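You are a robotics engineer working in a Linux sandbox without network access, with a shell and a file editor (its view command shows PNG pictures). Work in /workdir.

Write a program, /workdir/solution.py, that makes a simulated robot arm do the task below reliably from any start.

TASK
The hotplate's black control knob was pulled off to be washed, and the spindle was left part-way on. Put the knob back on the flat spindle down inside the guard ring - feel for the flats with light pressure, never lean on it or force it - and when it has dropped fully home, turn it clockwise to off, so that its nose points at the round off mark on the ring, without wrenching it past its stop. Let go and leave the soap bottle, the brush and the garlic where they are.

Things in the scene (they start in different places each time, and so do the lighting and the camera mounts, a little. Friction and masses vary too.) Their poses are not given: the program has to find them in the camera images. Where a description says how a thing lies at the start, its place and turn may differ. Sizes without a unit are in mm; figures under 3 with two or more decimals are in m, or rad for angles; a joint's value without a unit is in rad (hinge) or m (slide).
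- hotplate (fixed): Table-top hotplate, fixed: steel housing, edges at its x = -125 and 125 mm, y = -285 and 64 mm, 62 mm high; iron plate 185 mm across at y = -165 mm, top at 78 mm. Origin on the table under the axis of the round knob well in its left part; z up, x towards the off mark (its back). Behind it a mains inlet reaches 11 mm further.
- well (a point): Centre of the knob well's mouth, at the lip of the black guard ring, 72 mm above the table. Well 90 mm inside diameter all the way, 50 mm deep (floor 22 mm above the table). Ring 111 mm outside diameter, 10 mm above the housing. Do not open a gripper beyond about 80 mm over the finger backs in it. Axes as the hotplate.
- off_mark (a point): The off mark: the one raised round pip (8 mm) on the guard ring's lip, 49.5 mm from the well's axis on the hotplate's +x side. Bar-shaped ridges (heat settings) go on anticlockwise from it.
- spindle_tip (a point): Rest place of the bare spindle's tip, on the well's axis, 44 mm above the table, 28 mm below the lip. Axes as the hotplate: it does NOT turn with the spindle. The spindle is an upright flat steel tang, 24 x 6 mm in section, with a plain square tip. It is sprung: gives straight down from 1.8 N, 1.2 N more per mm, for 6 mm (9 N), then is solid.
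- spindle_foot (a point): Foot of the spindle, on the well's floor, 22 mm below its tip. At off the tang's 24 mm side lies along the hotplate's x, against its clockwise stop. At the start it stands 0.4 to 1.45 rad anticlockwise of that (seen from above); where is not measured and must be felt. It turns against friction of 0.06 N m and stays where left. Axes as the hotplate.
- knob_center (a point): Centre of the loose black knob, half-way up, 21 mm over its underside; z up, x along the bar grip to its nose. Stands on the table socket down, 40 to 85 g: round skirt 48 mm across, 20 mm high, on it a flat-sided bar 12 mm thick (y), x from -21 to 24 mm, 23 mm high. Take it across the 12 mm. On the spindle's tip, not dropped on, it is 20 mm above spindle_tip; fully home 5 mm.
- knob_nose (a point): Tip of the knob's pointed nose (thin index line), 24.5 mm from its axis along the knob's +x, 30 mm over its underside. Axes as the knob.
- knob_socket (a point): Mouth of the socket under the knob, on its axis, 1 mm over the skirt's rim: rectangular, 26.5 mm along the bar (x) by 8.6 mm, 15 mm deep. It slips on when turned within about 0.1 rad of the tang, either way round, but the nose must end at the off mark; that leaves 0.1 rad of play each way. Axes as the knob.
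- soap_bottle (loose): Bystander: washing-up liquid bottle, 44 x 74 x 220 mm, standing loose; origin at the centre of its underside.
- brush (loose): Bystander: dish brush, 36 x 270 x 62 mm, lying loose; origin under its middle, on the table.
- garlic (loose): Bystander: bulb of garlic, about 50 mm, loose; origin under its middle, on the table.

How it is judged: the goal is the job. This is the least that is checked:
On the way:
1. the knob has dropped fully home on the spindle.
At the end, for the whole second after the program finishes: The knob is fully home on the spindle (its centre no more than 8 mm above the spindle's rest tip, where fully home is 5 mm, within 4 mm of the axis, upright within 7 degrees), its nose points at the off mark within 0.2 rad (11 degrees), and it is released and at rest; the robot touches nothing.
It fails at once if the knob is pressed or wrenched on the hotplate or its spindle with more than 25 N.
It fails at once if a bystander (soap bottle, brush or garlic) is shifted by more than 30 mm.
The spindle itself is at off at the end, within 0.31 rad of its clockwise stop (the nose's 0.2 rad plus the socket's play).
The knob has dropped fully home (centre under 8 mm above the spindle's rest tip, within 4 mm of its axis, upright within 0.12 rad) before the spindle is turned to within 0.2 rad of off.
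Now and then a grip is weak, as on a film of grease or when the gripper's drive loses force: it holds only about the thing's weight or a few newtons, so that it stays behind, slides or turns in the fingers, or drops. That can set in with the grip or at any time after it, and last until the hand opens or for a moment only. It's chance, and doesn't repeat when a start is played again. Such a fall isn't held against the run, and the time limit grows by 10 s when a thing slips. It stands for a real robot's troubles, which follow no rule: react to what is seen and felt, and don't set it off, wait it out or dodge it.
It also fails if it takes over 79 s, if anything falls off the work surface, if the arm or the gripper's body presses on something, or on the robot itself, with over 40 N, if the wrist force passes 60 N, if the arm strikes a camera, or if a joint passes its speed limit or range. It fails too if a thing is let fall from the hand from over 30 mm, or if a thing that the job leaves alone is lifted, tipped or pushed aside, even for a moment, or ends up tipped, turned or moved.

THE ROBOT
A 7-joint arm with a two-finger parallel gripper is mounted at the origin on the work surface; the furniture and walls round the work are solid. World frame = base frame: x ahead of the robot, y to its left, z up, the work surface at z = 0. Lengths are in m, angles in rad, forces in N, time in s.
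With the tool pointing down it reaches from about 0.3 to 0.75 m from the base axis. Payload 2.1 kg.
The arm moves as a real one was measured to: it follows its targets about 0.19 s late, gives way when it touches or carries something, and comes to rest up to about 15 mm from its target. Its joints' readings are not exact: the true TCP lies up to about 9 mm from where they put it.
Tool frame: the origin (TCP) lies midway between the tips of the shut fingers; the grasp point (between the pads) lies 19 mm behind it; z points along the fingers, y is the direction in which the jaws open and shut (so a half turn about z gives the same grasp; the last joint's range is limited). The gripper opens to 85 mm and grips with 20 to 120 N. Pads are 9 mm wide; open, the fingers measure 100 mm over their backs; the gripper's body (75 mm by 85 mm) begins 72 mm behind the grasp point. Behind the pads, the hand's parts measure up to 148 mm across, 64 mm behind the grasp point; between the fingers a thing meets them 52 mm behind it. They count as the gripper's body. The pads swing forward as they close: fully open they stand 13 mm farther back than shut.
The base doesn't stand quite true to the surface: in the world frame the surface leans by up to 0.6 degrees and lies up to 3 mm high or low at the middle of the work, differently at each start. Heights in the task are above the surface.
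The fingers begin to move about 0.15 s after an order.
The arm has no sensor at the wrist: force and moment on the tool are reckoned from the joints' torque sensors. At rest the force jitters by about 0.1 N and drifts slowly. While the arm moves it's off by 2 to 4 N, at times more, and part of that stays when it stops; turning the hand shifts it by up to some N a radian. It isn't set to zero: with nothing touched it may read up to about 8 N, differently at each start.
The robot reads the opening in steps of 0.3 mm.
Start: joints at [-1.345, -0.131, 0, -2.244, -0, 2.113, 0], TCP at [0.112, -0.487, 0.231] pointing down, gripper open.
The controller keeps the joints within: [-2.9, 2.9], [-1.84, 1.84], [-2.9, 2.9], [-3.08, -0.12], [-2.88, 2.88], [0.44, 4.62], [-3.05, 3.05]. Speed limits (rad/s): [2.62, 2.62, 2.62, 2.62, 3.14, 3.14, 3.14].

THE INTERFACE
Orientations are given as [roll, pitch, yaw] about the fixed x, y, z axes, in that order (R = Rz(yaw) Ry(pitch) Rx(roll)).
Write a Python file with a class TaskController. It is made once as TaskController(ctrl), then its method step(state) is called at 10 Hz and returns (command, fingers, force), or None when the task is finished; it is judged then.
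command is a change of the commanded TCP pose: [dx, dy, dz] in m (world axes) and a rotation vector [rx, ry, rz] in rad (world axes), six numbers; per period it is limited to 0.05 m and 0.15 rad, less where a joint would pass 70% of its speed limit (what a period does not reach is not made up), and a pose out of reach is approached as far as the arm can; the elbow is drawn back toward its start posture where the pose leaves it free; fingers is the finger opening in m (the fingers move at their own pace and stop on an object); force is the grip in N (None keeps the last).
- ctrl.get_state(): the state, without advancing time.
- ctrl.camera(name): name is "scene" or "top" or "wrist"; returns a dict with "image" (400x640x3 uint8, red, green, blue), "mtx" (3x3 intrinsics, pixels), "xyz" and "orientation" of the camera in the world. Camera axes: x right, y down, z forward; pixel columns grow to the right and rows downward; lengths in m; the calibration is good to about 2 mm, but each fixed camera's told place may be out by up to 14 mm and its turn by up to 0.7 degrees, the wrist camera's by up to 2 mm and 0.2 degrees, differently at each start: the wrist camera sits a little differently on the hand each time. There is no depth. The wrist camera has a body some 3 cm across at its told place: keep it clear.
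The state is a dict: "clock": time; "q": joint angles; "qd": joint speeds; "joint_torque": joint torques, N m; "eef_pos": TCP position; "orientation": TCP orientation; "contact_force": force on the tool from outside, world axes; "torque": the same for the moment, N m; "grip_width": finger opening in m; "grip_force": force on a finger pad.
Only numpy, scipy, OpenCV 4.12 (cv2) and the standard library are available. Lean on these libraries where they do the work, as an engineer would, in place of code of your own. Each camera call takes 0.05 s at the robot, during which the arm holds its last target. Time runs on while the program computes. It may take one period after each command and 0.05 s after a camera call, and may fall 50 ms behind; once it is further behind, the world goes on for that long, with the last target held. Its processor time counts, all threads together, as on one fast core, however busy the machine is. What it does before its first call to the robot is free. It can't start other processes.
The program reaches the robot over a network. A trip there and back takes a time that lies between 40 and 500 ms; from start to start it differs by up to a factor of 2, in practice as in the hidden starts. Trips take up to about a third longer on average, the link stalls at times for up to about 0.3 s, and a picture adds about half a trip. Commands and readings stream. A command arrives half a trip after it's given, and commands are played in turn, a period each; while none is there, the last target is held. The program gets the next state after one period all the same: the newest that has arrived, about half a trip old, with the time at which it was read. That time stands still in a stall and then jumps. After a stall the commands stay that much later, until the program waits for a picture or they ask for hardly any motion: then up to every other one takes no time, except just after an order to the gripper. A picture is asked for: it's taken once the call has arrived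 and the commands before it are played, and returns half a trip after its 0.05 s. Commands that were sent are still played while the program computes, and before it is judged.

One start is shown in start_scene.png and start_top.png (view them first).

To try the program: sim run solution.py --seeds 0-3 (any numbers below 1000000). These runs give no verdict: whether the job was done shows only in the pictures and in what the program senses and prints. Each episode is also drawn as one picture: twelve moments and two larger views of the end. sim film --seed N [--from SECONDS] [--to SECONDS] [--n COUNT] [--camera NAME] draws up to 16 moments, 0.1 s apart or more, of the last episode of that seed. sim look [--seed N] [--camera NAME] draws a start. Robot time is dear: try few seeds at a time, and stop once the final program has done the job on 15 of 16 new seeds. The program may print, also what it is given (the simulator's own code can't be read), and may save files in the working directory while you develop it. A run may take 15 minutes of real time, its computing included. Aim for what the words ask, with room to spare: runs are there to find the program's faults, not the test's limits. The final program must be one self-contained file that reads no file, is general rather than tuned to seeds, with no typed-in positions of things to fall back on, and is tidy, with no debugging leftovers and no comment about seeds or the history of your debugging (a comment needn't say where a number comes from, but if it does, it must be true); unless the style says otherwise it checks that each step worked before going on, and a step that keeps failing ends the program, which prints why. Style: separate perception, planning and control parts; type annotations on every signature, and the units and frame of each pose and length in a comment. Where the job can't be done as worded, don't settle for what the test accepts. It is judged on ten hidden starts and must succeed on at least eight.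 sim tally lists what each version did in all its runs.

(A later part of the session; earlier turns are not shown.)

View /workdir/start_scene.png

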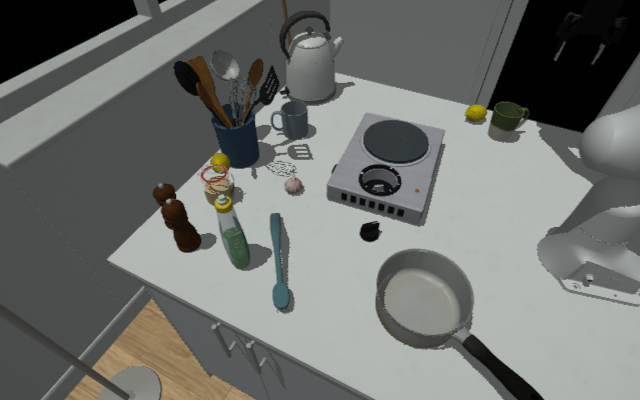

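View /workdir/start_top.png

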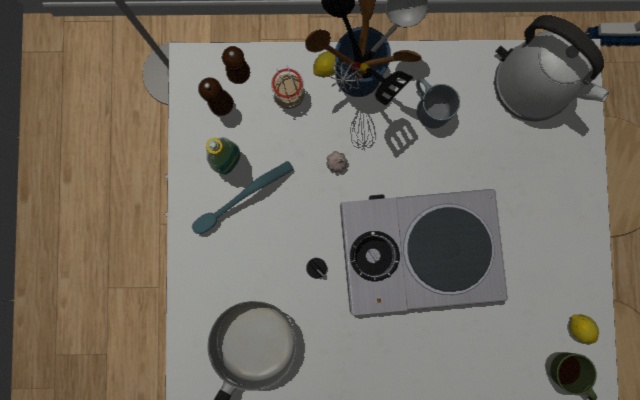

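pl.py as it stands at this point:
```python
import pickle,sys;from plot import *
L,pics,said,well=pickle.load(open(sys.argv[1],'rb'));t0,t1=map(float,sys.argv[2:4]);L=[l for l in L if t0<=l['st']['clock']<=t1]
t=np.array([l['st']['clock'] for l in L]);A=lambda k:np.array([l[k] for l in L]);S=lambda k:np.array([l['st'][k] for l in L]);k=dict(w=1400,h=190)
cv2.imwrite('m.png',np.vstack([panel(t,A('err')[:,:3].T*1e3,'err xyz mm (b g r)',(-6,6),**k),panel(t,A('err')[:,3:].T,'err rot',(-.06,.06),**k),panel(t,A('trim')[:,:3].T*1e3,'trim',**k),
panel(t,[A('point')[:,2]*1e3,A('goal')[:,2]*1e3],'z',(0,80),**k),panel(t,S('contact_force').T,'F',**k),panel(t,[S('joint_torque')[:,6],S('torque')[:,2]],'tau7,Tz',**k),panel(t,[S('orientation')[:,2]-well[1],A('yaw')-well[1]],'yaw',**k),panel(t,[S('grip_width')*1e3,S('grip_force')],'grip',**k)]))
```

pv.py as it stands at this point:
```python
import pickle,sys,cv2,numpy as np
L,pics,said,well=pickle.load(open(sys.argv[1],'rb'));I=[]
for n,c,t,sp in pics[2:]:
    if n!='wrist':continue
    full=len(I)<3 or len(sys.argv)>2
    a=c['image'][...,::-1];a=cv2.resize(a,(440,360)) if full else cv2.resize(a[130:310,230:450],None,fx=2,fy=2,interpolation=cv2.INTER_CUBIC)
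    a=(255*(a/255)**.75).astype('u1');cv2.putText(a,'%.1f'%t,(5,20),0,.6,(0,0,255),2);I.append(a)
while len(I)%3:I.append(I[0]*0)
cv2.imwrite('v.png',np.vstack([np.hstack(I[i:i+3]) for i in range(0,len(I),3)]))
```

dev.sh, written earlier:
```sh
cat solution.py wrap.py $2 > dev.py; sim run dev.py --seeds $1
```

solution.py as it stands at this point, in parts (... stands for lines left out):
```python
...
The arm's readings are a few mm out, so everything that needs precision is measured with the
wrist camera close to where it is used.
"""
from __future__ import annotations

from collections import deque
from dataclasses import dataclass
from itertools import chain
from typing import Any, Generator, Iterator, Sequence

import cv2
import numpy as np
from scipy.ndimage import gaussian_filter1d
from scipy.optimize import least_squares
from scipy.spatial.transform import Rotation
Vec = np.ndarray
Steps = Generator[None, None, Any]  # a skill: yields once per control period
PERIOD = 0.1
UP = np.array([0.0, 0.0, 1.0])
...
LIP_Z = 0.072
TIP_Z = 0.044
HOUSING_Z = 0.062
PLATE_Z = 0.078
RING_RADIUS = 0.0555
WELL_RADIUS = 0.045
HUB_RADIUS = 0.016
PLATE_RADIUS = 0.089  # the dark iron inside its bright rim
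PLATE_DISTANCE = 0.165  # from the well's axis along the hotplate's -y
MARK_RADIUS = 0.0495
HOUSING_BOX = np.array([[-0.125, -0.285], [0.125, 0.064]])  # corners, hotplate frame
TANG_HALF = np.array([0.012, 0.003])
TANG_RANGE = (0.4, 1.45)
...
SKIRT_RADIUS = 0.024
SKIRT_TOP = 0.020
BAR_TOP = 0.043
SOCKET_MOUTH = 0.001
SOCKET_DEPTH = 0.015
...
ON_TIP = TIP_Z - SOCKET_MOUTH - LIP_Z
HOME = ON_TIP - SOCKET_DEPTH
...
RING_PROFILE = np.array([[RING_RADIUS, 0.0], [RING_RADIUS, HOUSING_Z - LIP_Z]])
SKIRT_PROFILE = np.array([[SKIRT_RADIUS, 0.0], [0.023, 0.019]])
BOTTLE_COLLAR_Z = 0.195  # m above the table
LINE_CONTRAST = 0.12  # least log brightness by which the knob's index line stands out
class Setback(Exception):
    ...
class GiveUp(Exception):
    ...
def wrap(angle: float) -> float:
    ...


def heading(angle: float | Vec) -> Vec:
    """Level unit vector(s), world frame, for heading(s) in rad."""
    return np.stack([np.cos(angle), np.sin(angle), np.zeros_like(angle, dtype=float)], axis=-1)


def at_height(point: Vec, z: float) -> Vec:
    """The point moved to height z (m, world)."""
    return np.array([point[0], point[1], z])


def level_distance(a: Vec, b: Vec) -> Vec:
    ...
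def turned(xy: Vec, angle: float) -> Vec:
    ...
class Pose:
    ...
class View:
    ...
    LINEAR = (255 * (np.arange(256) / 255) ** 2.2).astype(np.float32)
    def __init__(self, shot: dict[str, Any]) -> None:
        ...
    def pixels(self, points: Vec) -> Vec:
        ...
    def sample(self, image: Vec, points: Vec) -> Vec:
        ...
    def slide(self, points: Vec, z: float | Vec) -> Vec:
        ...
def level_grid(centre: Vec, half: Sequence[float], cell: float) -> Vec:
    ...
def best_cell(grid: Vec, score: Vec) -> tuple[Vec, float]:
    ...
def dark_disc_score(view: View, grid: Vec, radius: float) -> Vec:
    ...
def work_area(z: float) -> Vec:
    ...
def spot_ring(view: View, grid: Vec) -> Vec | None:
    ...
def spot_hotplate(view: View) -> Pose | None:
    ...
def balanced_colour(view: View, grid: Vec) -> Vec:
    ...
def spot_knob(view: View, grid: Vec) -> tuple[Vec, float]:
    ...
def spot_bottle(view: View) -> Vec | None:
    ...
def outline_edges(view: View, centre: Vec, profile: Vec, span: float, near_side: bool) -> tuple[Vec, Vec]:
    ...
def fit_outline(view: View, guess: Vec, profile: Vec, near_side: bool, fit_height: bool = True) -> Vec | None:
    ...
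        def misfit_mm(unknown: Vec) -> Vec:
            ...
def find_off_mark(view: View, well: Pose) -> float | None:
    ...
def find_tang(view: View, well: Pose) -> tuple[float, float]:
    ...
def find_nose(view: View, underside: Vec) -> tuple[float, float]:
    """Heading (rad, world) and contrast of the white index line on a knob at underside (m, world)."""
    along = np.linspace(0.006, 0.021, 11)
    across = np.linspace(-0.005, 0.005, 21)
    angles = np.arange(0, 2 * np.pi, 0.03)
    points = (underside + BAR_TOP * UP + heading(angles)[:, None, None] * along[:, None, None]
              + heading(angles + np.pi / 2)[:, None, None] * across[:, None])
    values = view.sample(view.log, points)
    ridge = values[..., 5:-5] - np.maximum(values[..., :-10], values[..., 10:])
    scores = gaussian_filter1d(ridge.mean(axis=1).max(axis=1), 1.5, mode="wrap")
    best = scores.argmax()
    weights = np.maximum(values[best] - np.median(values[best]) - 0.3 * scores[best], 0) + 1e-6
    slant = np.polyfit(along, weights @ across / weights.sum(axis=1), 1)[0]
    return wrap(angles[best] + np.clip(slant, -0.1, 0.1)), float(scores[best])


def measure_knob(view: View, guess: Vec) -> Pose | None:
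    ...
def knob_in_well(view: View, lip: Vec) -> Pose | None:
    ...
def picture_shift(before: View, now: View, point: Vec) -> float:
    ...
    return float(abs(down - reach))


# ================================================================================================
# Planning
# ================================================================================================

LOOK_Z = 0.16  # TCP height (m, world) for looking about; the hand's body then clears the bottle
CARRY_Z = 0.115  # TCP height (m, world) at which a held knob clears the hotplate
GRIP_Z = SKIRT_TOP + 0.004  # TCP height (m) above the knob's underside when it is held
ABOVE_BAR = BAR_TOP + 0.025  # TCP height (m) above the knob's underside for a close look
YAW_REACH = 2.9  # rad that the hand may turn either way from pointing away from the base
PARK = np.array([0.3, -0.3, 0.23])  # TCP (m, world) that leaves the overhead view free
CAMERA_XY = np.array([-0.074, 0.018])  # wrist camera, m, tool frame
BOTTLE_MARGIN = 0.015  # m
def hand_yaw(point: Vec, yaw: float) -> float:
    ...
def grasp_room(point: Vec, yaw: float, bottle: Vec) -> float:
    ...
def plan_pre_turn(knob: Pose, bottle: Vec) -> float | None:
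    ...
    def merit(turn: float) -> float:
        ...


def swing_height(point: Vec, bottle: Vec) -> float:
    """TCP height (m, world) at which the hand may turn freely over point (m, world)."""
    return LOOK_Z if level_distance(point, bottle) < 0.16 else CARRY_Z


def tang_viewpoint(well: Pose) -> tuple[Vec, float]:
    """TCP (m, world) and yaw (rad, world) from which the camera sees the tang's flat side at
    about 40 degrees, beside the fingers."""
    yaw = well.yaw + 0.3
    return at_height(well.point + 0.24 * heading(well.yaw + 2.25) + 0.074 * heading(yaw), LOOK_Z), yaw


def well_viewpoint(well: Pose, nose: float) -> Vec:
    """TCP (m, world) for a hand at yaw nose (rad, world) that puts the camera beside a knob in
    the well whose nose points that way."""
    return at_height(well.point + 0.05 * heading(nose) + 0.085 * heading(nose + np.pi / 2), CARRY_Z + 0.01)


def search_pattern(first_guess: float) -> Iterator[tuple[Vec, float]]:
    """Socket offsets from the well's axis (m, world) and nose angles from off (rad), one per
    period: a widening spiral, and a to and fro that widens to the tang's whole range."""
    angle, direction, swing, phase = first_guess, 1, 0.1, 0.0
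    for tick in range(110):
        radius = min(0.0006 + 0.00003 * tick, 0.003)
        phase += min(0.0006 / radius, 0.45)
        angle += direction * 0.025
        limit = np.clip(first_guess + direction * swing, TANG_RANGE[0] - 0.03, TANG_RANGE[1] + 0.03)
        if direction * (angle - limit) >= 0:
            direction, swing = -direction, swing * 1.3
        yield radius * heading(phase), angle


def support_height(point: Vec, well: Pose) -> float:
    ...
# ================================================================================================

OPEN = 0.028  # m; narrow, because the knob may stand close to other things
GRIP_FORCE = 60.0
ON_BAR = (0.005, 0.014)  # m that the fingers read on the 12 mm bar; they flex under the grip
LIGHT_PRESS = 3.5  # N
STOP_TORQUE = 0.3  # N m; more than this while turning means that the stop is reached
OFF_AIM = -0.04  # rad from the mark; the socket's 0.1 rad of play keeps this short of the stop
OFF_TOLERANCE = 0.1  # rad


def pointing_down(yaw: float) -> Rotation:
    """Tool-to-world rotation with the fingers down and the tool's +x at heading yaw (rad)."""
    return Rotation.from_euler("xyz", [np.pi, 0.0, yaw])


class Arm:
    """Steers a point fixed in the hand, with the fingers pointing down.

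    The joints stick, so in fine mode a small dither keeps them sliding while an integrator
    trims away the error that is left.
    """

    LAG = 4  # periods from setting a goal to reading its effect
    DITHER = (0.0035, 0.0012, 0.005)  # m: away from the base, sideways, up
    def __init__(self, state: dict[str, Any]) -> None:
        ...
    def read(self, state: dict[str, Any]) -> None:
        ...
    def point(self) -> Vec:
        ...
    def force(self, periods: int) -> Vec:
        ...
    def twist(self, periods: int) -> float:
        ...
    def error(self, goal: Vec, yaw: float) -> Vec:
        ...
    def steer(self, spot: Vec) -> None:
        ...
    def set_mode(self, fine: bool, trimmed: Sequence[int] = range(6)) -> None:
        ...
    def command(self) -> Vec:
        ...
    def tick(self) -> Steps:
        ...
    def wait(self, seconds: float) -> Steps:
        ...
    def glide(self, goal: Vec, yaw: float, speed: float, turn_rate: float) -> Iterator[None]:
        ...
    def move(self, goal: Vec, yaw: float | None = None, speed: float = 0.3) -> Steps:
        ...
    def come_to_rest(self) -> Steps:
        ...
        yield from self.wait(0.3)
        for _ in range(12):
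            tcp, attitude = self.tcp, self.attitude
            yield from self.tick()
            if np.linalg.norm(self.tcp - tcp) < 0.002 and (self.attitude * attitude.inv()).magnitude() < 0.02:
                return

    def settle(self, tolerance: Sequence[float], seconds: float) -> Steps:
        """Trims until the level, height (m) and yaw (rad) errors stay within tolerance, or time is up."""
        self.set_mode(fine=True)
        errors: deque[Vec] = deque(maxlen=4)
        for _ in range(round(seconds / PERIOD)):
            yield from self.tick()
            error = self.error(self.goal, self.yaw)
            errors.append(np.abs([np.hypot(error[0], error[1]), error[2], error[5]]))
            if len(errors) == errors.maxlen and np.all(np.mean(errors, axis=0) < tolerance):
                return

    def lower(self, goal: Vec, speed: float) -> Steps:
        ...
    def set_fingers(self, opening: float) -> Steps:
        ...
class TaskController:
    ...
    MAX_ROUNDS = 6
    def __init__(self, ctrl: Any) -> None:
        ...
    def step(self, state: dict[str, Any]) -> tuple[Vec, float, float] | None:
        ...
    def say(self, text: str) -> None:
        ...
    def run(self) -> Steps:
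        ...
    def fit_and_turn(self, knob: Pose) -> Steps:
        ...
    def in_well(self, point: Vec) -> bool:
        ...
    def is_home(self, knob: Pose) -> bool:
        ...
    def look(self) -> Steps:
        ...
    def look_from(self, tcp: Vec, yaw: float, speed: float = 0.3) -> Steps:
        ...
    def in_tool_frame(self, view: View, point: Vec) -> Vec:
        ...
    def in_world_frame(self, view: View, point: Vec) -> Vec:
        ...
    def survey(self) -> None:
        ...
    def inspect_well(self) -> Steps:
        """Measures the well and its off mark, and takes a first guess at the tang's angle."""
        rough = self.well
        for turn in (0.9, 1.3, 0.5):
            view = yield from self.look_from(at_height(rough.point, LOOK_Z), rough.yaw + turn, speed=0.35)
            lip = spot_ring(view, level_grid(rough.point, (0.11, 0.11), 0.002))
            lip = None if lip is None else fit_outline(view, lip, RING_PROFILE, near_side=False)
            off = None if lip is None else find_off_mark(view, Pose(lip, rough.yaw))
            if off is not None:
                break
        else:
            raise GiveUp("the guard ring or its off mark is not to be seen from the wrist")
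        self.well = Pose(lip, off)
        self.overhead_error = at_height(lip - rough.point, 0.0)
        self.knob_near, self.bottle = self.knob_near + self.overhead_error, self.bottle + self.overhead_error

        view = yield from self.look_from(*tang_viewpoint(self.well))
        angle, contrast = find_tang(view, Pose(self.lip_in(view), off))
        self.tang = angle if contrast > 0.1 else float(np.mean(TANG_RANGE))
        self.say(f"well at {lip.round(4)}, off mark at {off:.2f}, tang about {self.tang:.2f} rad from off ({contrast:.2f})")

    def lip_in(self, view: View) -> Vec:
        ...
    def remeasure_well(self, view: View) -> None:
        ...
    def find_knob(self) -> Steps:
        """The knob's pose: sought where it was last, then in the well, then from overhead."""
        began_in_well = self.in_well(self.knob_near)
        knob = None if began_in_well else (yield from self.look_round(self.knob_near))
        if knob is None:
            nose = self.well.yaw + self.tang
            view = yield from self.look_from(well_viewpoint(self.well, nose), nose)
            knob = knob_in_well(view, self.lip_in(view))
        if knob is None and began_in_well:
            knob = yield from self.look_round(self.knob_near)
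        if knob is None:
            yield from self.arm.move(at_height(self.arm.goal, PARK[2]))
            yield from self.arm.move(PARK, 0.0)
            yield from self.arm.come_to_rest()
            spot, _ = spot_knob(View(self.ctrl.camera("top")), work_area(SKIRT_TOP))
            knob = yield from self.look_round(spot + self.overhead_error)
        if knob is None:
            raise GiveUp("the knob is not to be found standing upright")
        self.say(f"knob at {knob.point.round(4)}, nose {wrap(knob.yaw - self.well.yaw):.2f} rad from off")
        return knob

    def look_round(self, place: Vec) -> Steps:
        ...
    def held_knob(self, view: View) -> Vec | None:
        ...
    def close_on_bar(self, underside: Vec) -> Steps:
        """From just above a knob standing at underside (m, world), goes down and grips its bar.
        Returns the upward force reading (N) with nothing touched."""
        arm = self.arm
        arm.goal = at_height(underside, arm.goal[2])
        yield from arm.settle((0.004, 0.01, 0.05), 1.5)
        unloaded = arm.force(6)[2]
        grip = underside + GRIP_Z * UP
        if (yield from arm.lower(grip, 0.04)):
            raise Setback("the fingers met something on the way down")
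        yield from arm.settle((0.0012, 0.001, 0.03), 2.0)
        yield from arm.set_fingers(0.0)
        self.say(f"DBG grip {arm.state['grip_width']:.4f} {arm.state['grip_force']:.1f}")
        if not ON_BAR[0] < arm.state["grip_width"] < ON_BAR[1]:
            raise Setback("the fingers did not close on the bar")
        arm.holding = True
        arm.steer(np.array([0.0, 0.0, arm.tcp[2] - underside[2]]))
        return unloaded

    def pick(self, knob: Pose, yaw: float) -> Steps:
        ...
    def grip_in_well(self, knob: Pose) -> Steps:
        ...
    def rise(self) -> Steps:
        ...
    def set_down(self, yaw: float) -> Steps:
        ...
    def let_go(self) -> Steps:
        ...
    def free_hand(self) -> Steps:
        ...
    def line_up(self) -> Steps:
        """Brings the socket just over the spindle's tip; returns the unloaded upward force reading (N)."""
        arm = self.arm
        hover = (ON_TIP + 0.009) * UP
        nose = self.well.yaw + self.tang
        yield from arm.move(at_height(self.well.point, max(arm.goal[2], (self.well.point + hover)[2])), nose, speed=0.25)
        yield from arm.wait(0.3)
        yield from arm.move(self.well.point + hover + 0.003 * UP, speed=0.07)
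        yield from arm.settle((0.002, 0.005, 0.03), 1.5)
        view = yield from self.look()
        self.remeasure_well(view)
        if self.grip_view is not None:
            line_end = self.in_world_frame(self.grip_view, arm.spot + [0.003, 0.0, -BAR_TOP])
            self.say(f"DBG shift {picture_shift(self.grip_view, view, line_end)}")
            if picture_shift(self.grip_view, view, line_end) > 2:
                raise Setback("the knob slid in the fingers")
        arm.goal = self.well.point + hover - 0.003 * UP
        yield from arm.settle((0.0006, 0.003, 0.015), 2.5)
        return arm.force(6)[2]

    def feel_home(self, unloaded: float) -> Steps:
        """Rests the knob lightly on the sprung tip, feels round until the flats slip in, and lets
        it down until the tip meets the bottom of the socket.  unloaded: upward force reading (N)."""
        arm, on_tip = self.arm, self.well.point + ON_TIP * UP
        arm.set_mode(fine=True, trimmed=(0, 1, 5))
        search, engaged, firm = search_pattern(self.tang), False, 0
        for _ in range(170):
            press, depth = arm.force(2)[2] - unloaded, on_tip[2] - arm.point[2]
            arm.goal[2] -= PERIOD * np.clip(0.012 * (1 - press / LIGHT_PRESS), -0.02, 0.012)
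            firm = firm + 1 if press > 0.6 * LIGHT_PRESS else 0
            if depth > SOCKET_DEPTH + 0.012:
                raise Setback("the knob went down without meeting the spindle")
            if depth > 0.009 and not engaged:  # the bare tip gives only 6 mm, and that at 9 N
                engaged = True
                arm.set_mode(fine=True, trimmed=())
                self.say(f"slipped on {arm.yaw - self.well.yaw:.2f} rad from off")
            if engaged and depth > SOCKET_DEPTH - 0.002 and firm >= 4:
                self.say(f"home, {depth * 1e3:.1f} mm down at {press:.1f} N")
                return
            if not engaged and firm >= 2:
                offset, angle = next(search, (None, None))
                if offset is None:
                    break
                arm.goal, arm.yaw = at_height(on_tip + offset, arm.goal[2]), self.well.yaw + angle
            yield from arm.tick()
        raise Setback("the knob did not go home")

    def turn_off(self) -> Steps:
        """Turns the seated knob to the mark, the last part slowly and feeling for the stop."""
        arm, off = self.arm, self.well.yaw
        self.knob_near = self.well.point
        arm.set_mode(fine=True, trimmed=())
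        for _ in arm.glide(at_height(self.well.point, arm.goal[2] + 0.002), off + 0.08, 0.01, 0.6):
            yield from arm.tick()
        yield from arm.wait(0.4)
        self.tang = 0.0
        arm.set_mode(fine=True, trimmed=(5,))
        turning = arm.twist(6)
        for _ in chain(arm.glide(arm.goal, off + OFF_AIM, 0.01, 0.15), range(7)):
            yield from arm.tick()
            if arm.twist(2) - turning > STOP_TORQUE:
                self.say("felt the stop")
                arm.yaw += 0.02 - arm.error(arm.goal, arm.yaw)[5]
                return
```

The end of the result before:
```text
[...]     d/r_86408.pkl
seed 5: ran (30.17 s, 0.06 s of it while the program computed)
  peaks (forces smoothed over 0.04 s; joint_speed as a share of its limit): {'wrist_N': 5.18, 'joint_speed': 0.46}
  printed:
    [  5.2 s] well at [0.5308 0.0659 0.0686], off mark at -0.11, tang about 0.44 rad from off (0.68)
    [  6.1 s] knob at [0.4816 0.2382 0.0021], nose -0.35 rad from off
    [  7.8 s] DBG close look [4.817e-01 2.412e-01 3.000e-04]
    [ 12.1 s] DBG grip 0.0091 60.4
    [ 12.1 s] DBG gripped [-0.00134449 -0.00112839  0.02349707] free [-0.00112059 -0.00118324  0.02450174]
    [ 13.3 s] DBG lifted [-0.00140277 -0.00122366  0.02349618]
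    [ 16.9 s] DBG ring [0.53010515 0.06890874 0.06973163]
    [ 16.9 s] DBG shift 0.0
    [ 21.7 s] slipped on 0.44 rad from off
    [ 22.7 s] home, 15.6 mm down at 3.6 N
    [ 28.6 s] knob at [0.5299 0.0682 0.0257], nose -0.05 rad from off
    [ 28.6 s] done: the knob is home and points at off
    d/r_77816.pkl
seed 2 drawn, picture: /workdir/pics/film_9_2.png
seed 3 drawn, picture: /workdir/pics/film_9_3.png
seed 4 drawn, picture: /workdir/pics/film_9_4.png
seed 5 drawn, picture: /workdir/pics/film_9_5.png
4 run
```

```bash
cd /workdir; python3 pl.py d/r_86408.pkl 26 42; python3 pv.py d/r_86408.pkl
```

View /workdir/m.png

View /workdir/v.png

View /workdir/pics/film_9_3.png

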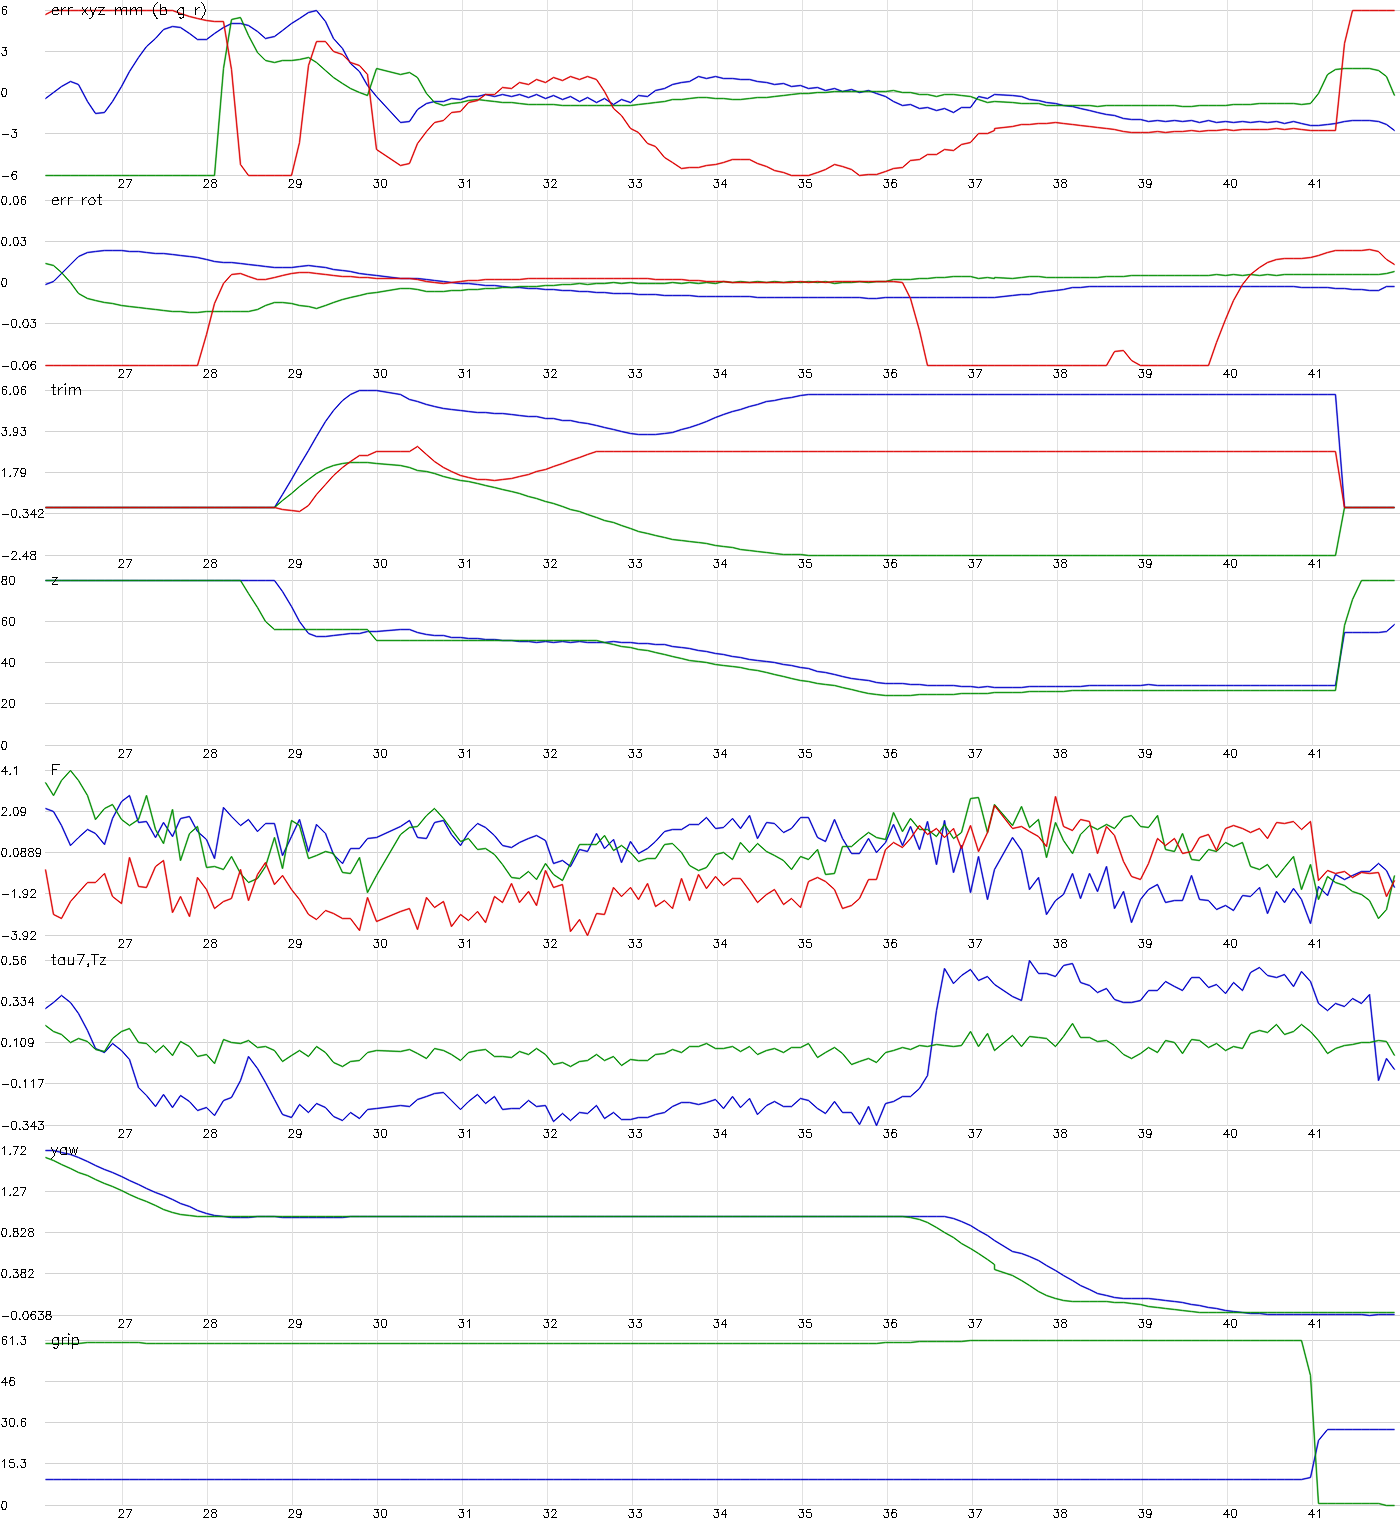

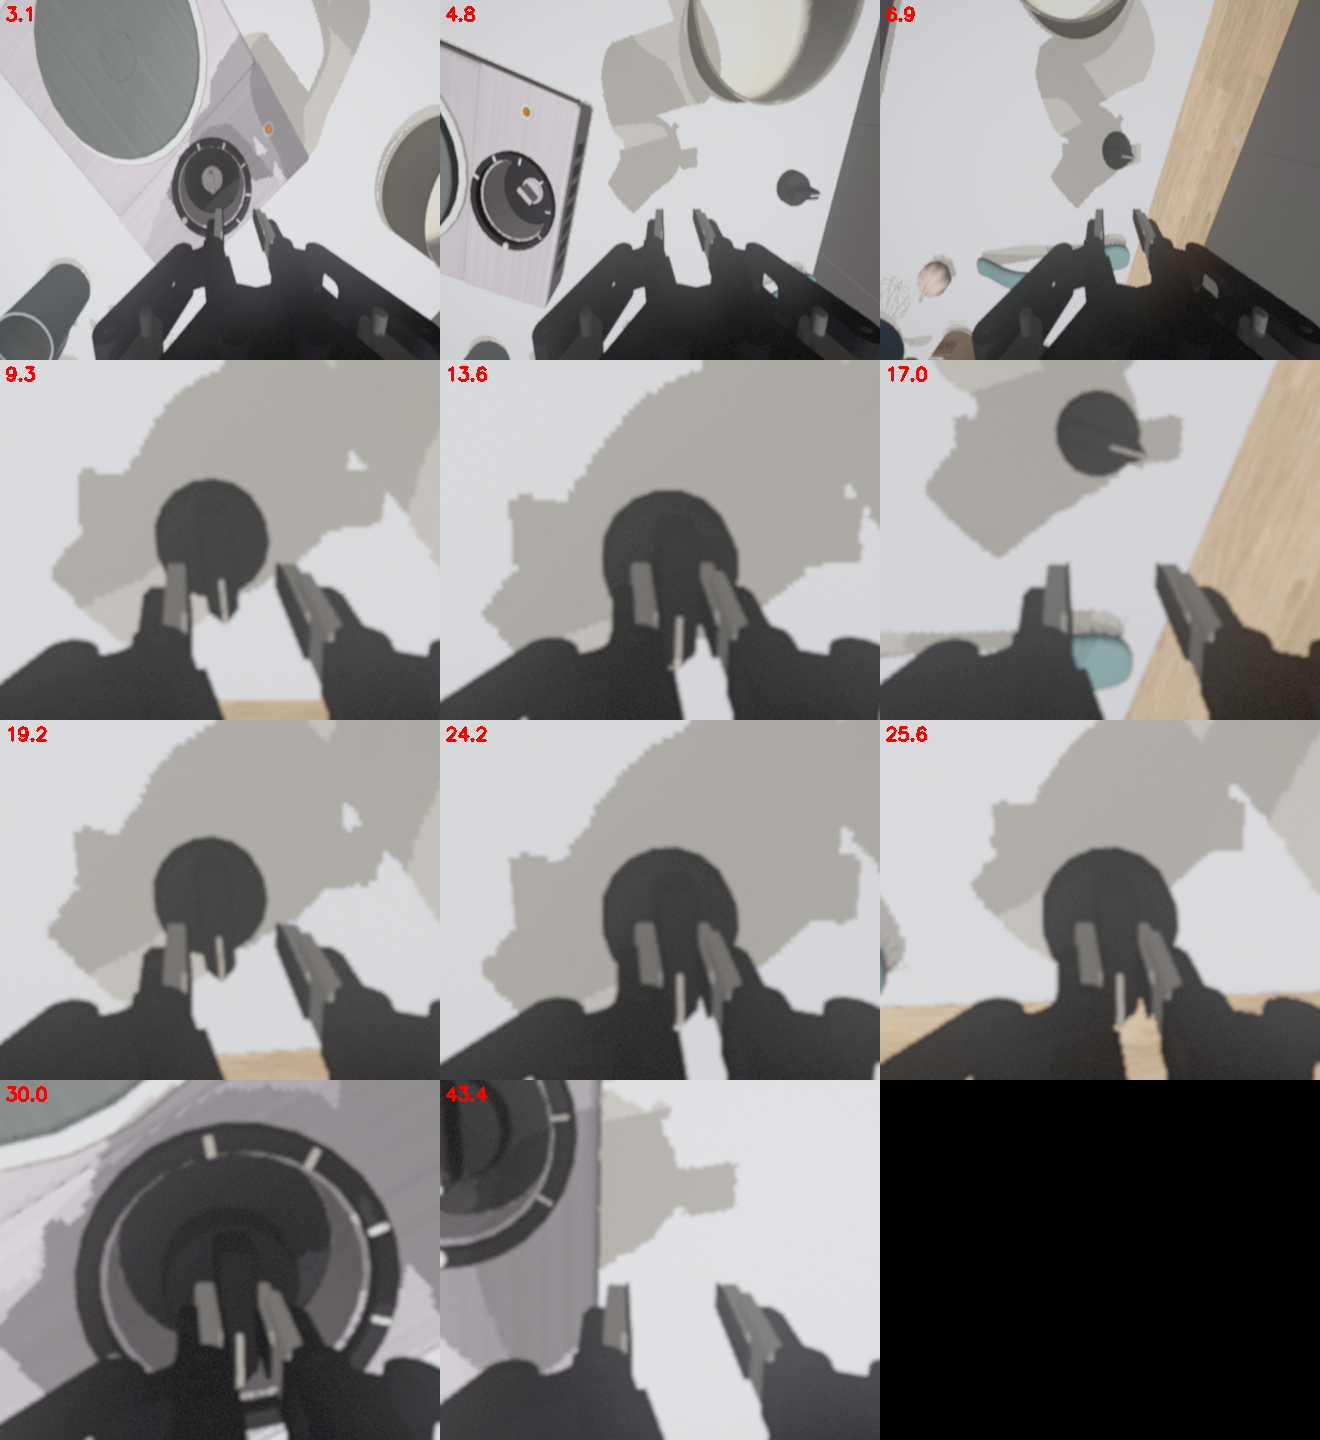

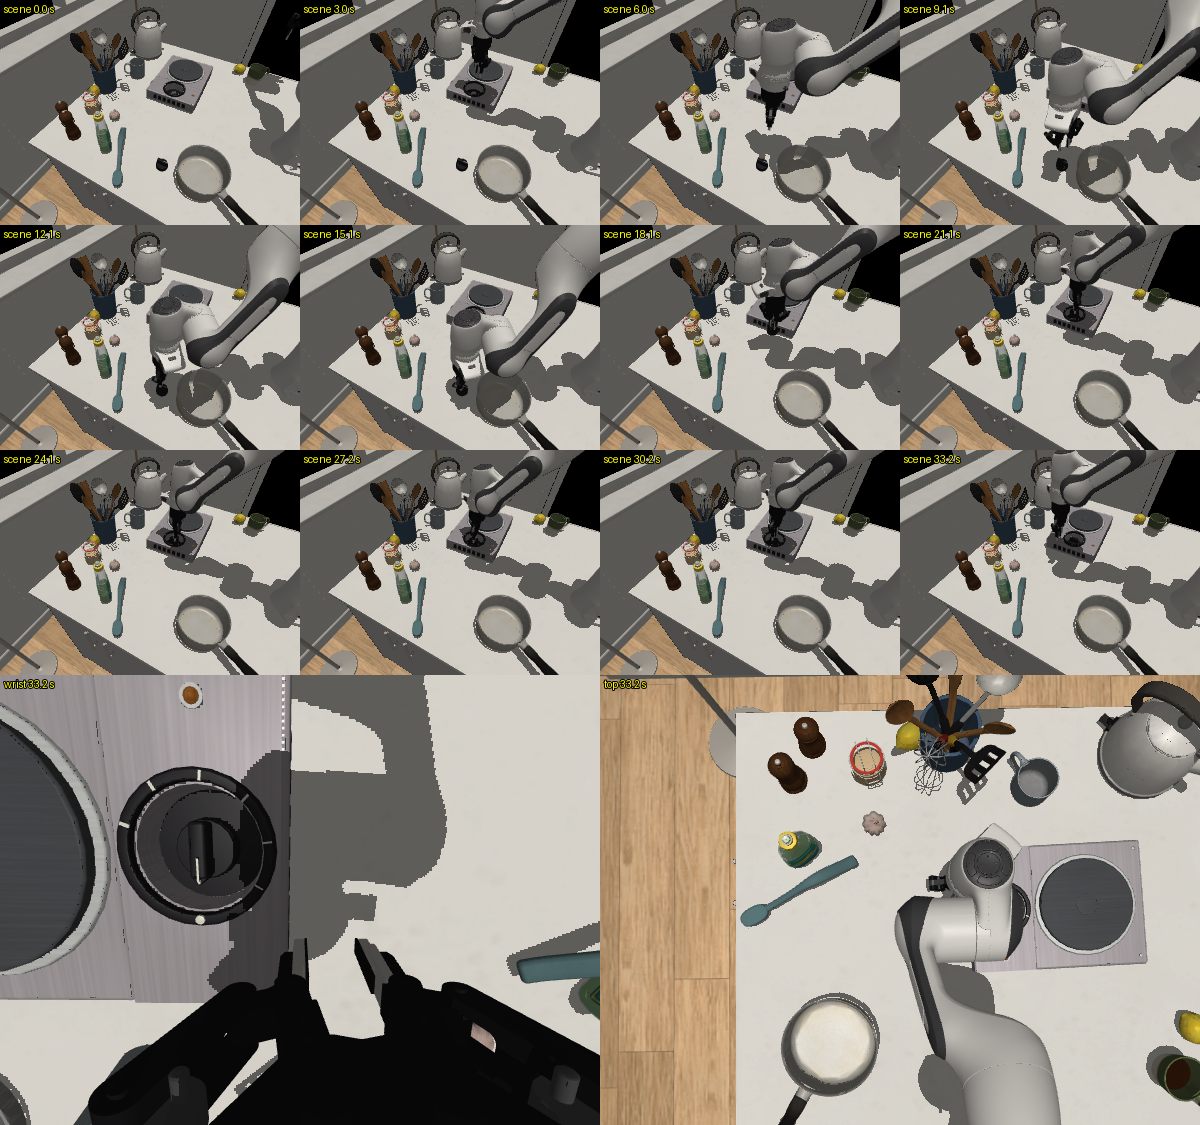

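```bash
cd /workdir; cat > ed.py <<'E'
s=open('solution.py').read()
def rep(a,b):
    global s
    assert s.count(a)==1,(a,s.count(a));s=s.replace(a,b)
def between(a,b,new):
    global s
    i=s.index(a);j=s.index(b,i) if b else len(s);s=s[:i]+new+s[j:]
def save(): open('solution.py','w').write(s)
E
python3 - <<'E'
exec(open('ed.py').read())
rep("LOOK_Z = 0.16 ","LOOK_Z = 0.18 ")
between("def tang_viewpoint","def search_pattern",'''def tang_viewpoint(well: Pose, bottle: Vec) -> tuple[Vec, float]:
    """TCP (m, world) and yaw (rad, world) from which the camera sees the tang's flat side at
    about 40 degrees, beside the fingers, with the hand clear of the bottle and the base."""
    def pose(side: float) -> tuple[Vec, float]:
        yaw = side - 1.95
        return at_height(well.point + 0.26 * heading(side) - CAMERA_XY[0] * heading(yaw), LOOK_Z), yaw

    def merit(side: float) -> float:
        tcp, _ = pose(side)
        room = min(level_distance(tcp, bottle) - 0.16, np.hypot(tcp[0], tcp[1]) - 0.34, 0.0)
        return room - 0.01 * abs(side - well.yaw - 2.35)

    return pose(max(well.yaw + np.arange(1.8, 3.3, 0.05), key=merit))


def well_viewpoint(well: Pose, nose: float) -> tuple[Vec, float]:
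    """TCP (m, world) and yaw (rad, world) that put the camera beside a knob in the well whose nose
    has that heading (rad, world), on the side nearer the base.  The index line then runs aslant
    across the pixels, which shows its direction best."""
    def pose(side: int) -> tuple[Vec, float]:
        yaw = nose - 0.45 * side
        camera = well.point + 0.075 * heading(nose + 1.75 * side)
        tcp = camera - pointing_down(yaw).apply([*CAMERA_XY, 0.0])
        return at_height(tcp, CARRY_Z + 0.01), yaw

    return min(pose(1), pose(-1), key=lambda each: level_distance(each[0], PARK))


''')
i=s.index("def pointing_down");j=s.index("class Arm:");pd=s[i:j];s=s[:i]+s[j:]
rep("def at_height",pd+"def at_height")
rep("tang_viewpoint(self.well))","tang_viewpoint(self.well, self.bottle))")
rep("""            nose = self.well.yaw + self.tang
            view = yield from self.look_from(well_viewpoint(self.well, nose), nose)
""","""            view = yield from self.look_from(*well_viewpoint(self.well, self.well.yaw + self.tang))
""")
rep("along = np.linspace(0.006, 0.021, 11)","along = np.linspace(0.006, 0.022, 17)")
rep("def settle(self, tolerance: Sequence[float], seconds: float)","def settle(self, tolerance: Sequence[float], seconds: float, trimmed: Sequence[int] = range(6))")
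rep("        self.set_mode(fine=True)\n        errors","        self.set_mode(fine=True, trimmed=trimmed)\n        errors")
rep("(0.0006, 0.003, 0.015), 2.5)","(0.0007, 0.004, 0.015), 2.5, trimmed=(0, 1, 5))")
rep("""        arm.holding = True
        arm.steer(np.array""","""        if arm.state["grip_force"] < GRIP_FORCE / 3:
            raise Setback("the grip is weak")
        arm.holding = True
        arm.steer(np.array""")
between("    def feel_home","",'''    def feel_home(self, unloaded: float) -> Steps:
        """Rests the knob lightly on the sprung tip, feels round until the flats slip in, and lets
        it down until the tip meets the bottom of the socket.  unloaded: upward force reading (N)."""
        arm, on_tip = self.arm, self.well.point + ON_TIP * UP

        def press_lightly() -> tuple[float, float]:
            """One step of force control; returns the force (N) and the depth past the tip (m)."""
            press = arm.force(2)[2] - unloaded
            arm.goal[2] -= PERIOD * np.clip(0.012 * (1 - press / LIGHT_PRESS), -0.02, 0.012)
            return press, on_tip[2] - arm.point[2]

        arm.set_mode(fine=True, trimmed=(0, 1, 5))
        search, touching = search_pattern(self.tang), 0
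        for _ in range(150):
            press, depth = press_lightly()
            if depth > 0.009:  # the bare tip gives only 6 mm, and that at 9 N
                break
            touching = touching + 1 if press > 0.5 * LIGHT_PRESS else 0
            if touching >= 2:
                offset, angle = next(search)
                arm.goal, arm.yaw = at_height(on_tip + offset, arm.goal[2]), self.well.yaw + angle
            yield from arm.tick()
        else:
            raise Setback("the flats were not found")
        self.tang = arm.yaw - self.well.yaw
        self.say(f"slipped on {self.tang:.2f} rad from off")

        arm.set_mode(fine=True, trimmed=())
        recent: deque[tuple[float, float]] = deque(maxlen=5)
        for _ in range(60):
            yield from arm.tick()
            recent.append(press_lightly())
            press, depth = np.mean(recent, axis=0)
            stalled = len(recent) == recent.maxlen and recent[-1][1] - recent[0][1] < 0.0006
            if stalled and press > 0.7 * LIGHT_PRESS and depth > SOCKET_DEPTH - 0.003:
                self.say(f"home, {depth * 1e3:.1f} mm down at {press:.1f} N")
                return
            if depth > SOCKET_DEPTH + 0.012:
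                break
        raise Setback("the bottom of the socket was not felt where it should be")

    def turn_off(self) -> Steps:
        """Turns the seated knob to the mark, the last part slowly and feeling for the stop."""
        arm, off = self.arm, self.well.yaw
        self.knob_near = self.well.point
        arm.set_mode(fine=True, trimmed=())
        arm.trim[5] = 0.0
        for _ in arm.glide(at_height(self.well.point, arm.goal[2] + 0.001), off + 0.08, 0.01, 0.6):
            yield from arm.tick()
        yield from arm.wait(0.4)
        self.tang = 0.0
        turning = arm.twist(6)
        for _ in chain(arm.glide(arm.goal, off + OFF_AIM, 0.01, 0.15), range(6)):
            yield from arm.tick()
            if arm.twist(2) - turning > STOP_TORQUE:
                self.say("felt the stop")
                arm.yaw += 0.02 - arm.error(arm.goal, arm.yaw)[5]
                return
        self.say(f"DBG hand at {arm.state['orientation'][2] - off:.3f}")
''')
rep("for tick in range(110):","for tick in count():")
rep("import chain","import chain, count")
rep("OFF_AIM = -0.04","OFF_AIM = -0.05")
save()
E
cat > f1.py <<'E'
_T=TaskController
class TaskController(_T):
    def inspect_well(s):
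        yield from super().inspect_well()
        s.rng=np.random.default_rng(int(s.well.point[0]*1e5))
        s.tang=s.tang+(.3 if s.tang<.9 else -.3);s.say(f'inject tang {s.tang}')
    def remeasure_well(s,v):
        super().remeasure_well(v);d=.002*heading(s.rng.uniform(0,6.28));s.well.point=s.well.point+d;s.say(f'inject {d}')
E
sh dev.sh 9,66 f1.py | grep -v 'DBG \(grip\|lift\|close\)'
```

```text
seed 9: stopped at 79.00 s: out of time (79.0 s, 0.07 s of it while the program computed)
  peaks (forces smoothed over 0.04 s; joint_speed as a share of its limit): {'wrist_N': 5.32, 'joint_speed': 0.54}
  printed:
    [  4.5 s] well at [ 0.4799 -0.0966  0.0717], off mark at 0.14, tang about 1.14 rad from off (0.50)
    [  4.5 s] inject tang 0.8400000000000007
    [  6.8 s] knob at [ 5.806e-01  3.069e-01 -3.000e-04], nose -2.47 rad from off
    [ 23.2 s] DBG ring [ 0.48057785 -0.09341444  0.07259011]
    [ 23.2 s] inject [-0.0001567  -0.00199385  0.        ]
    [ 23.2 s] DBG shift 0.0
    [ 38.9 s] setback: the flats were not found
    [ 49.8 s] knob at [ 0.5824  0.3026 -0.0008], nose -0.33 rad from off
    [ 63.9 s] DBG ring [ 0.48054408 -0.09344008  0.0725596 ]
    [ 63.9 s] inject [-0.00165953  0.00111623  0.        ]
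    [ 63.9 s] DBG shift 0.0
    d/r_96284.pkl
seed 66: stopped at 79.00 s: out of time (79.0 s, 0.05 s of it while the program computed)
  peaks (forces smoothed over 0.04 s; joint_speed as a share of its limit): {'wrist_N': 6.55, 'joint_speed': 0.43}
  printed:
    [  4.6 s] well at [ 0.5223 -0.0325  0.0675], off mark at 0.07, tang about 0.86 rad from off (0.54)
    [  4.6 s] inject tang 1.1600000000000006
    [  6.6 s] knob at [ 0.6305  0.2618 -0.0012], nose -2.85 rad from off
    [ 27.2 s] setback: the knob is not under the fingers
    [ 30.1 s] knob at [ 0.6397  0.2602 -0.001 ], nose 1.24 rad from off
    [ 44.0 s] DBG ring [ 0.52238056 -0.0293648   0.06825762]
    [ 44.0 s] inject [-0.0002638  -0.00198253  0.        ]
    [ 44.0 s] DBG shift 1.0
    [ 59.8 s] setback: the flats were not found
    [ 70.4 s] knob at [6.464e-01 2.588e-01 5.000e-04], nose 1.09 rad from off
seed 9 drawn, picture: /workdir/pics/film_11_9.png
seed 66 drawn, picture: /workdir/pics/film_11_66.png
2 run
```

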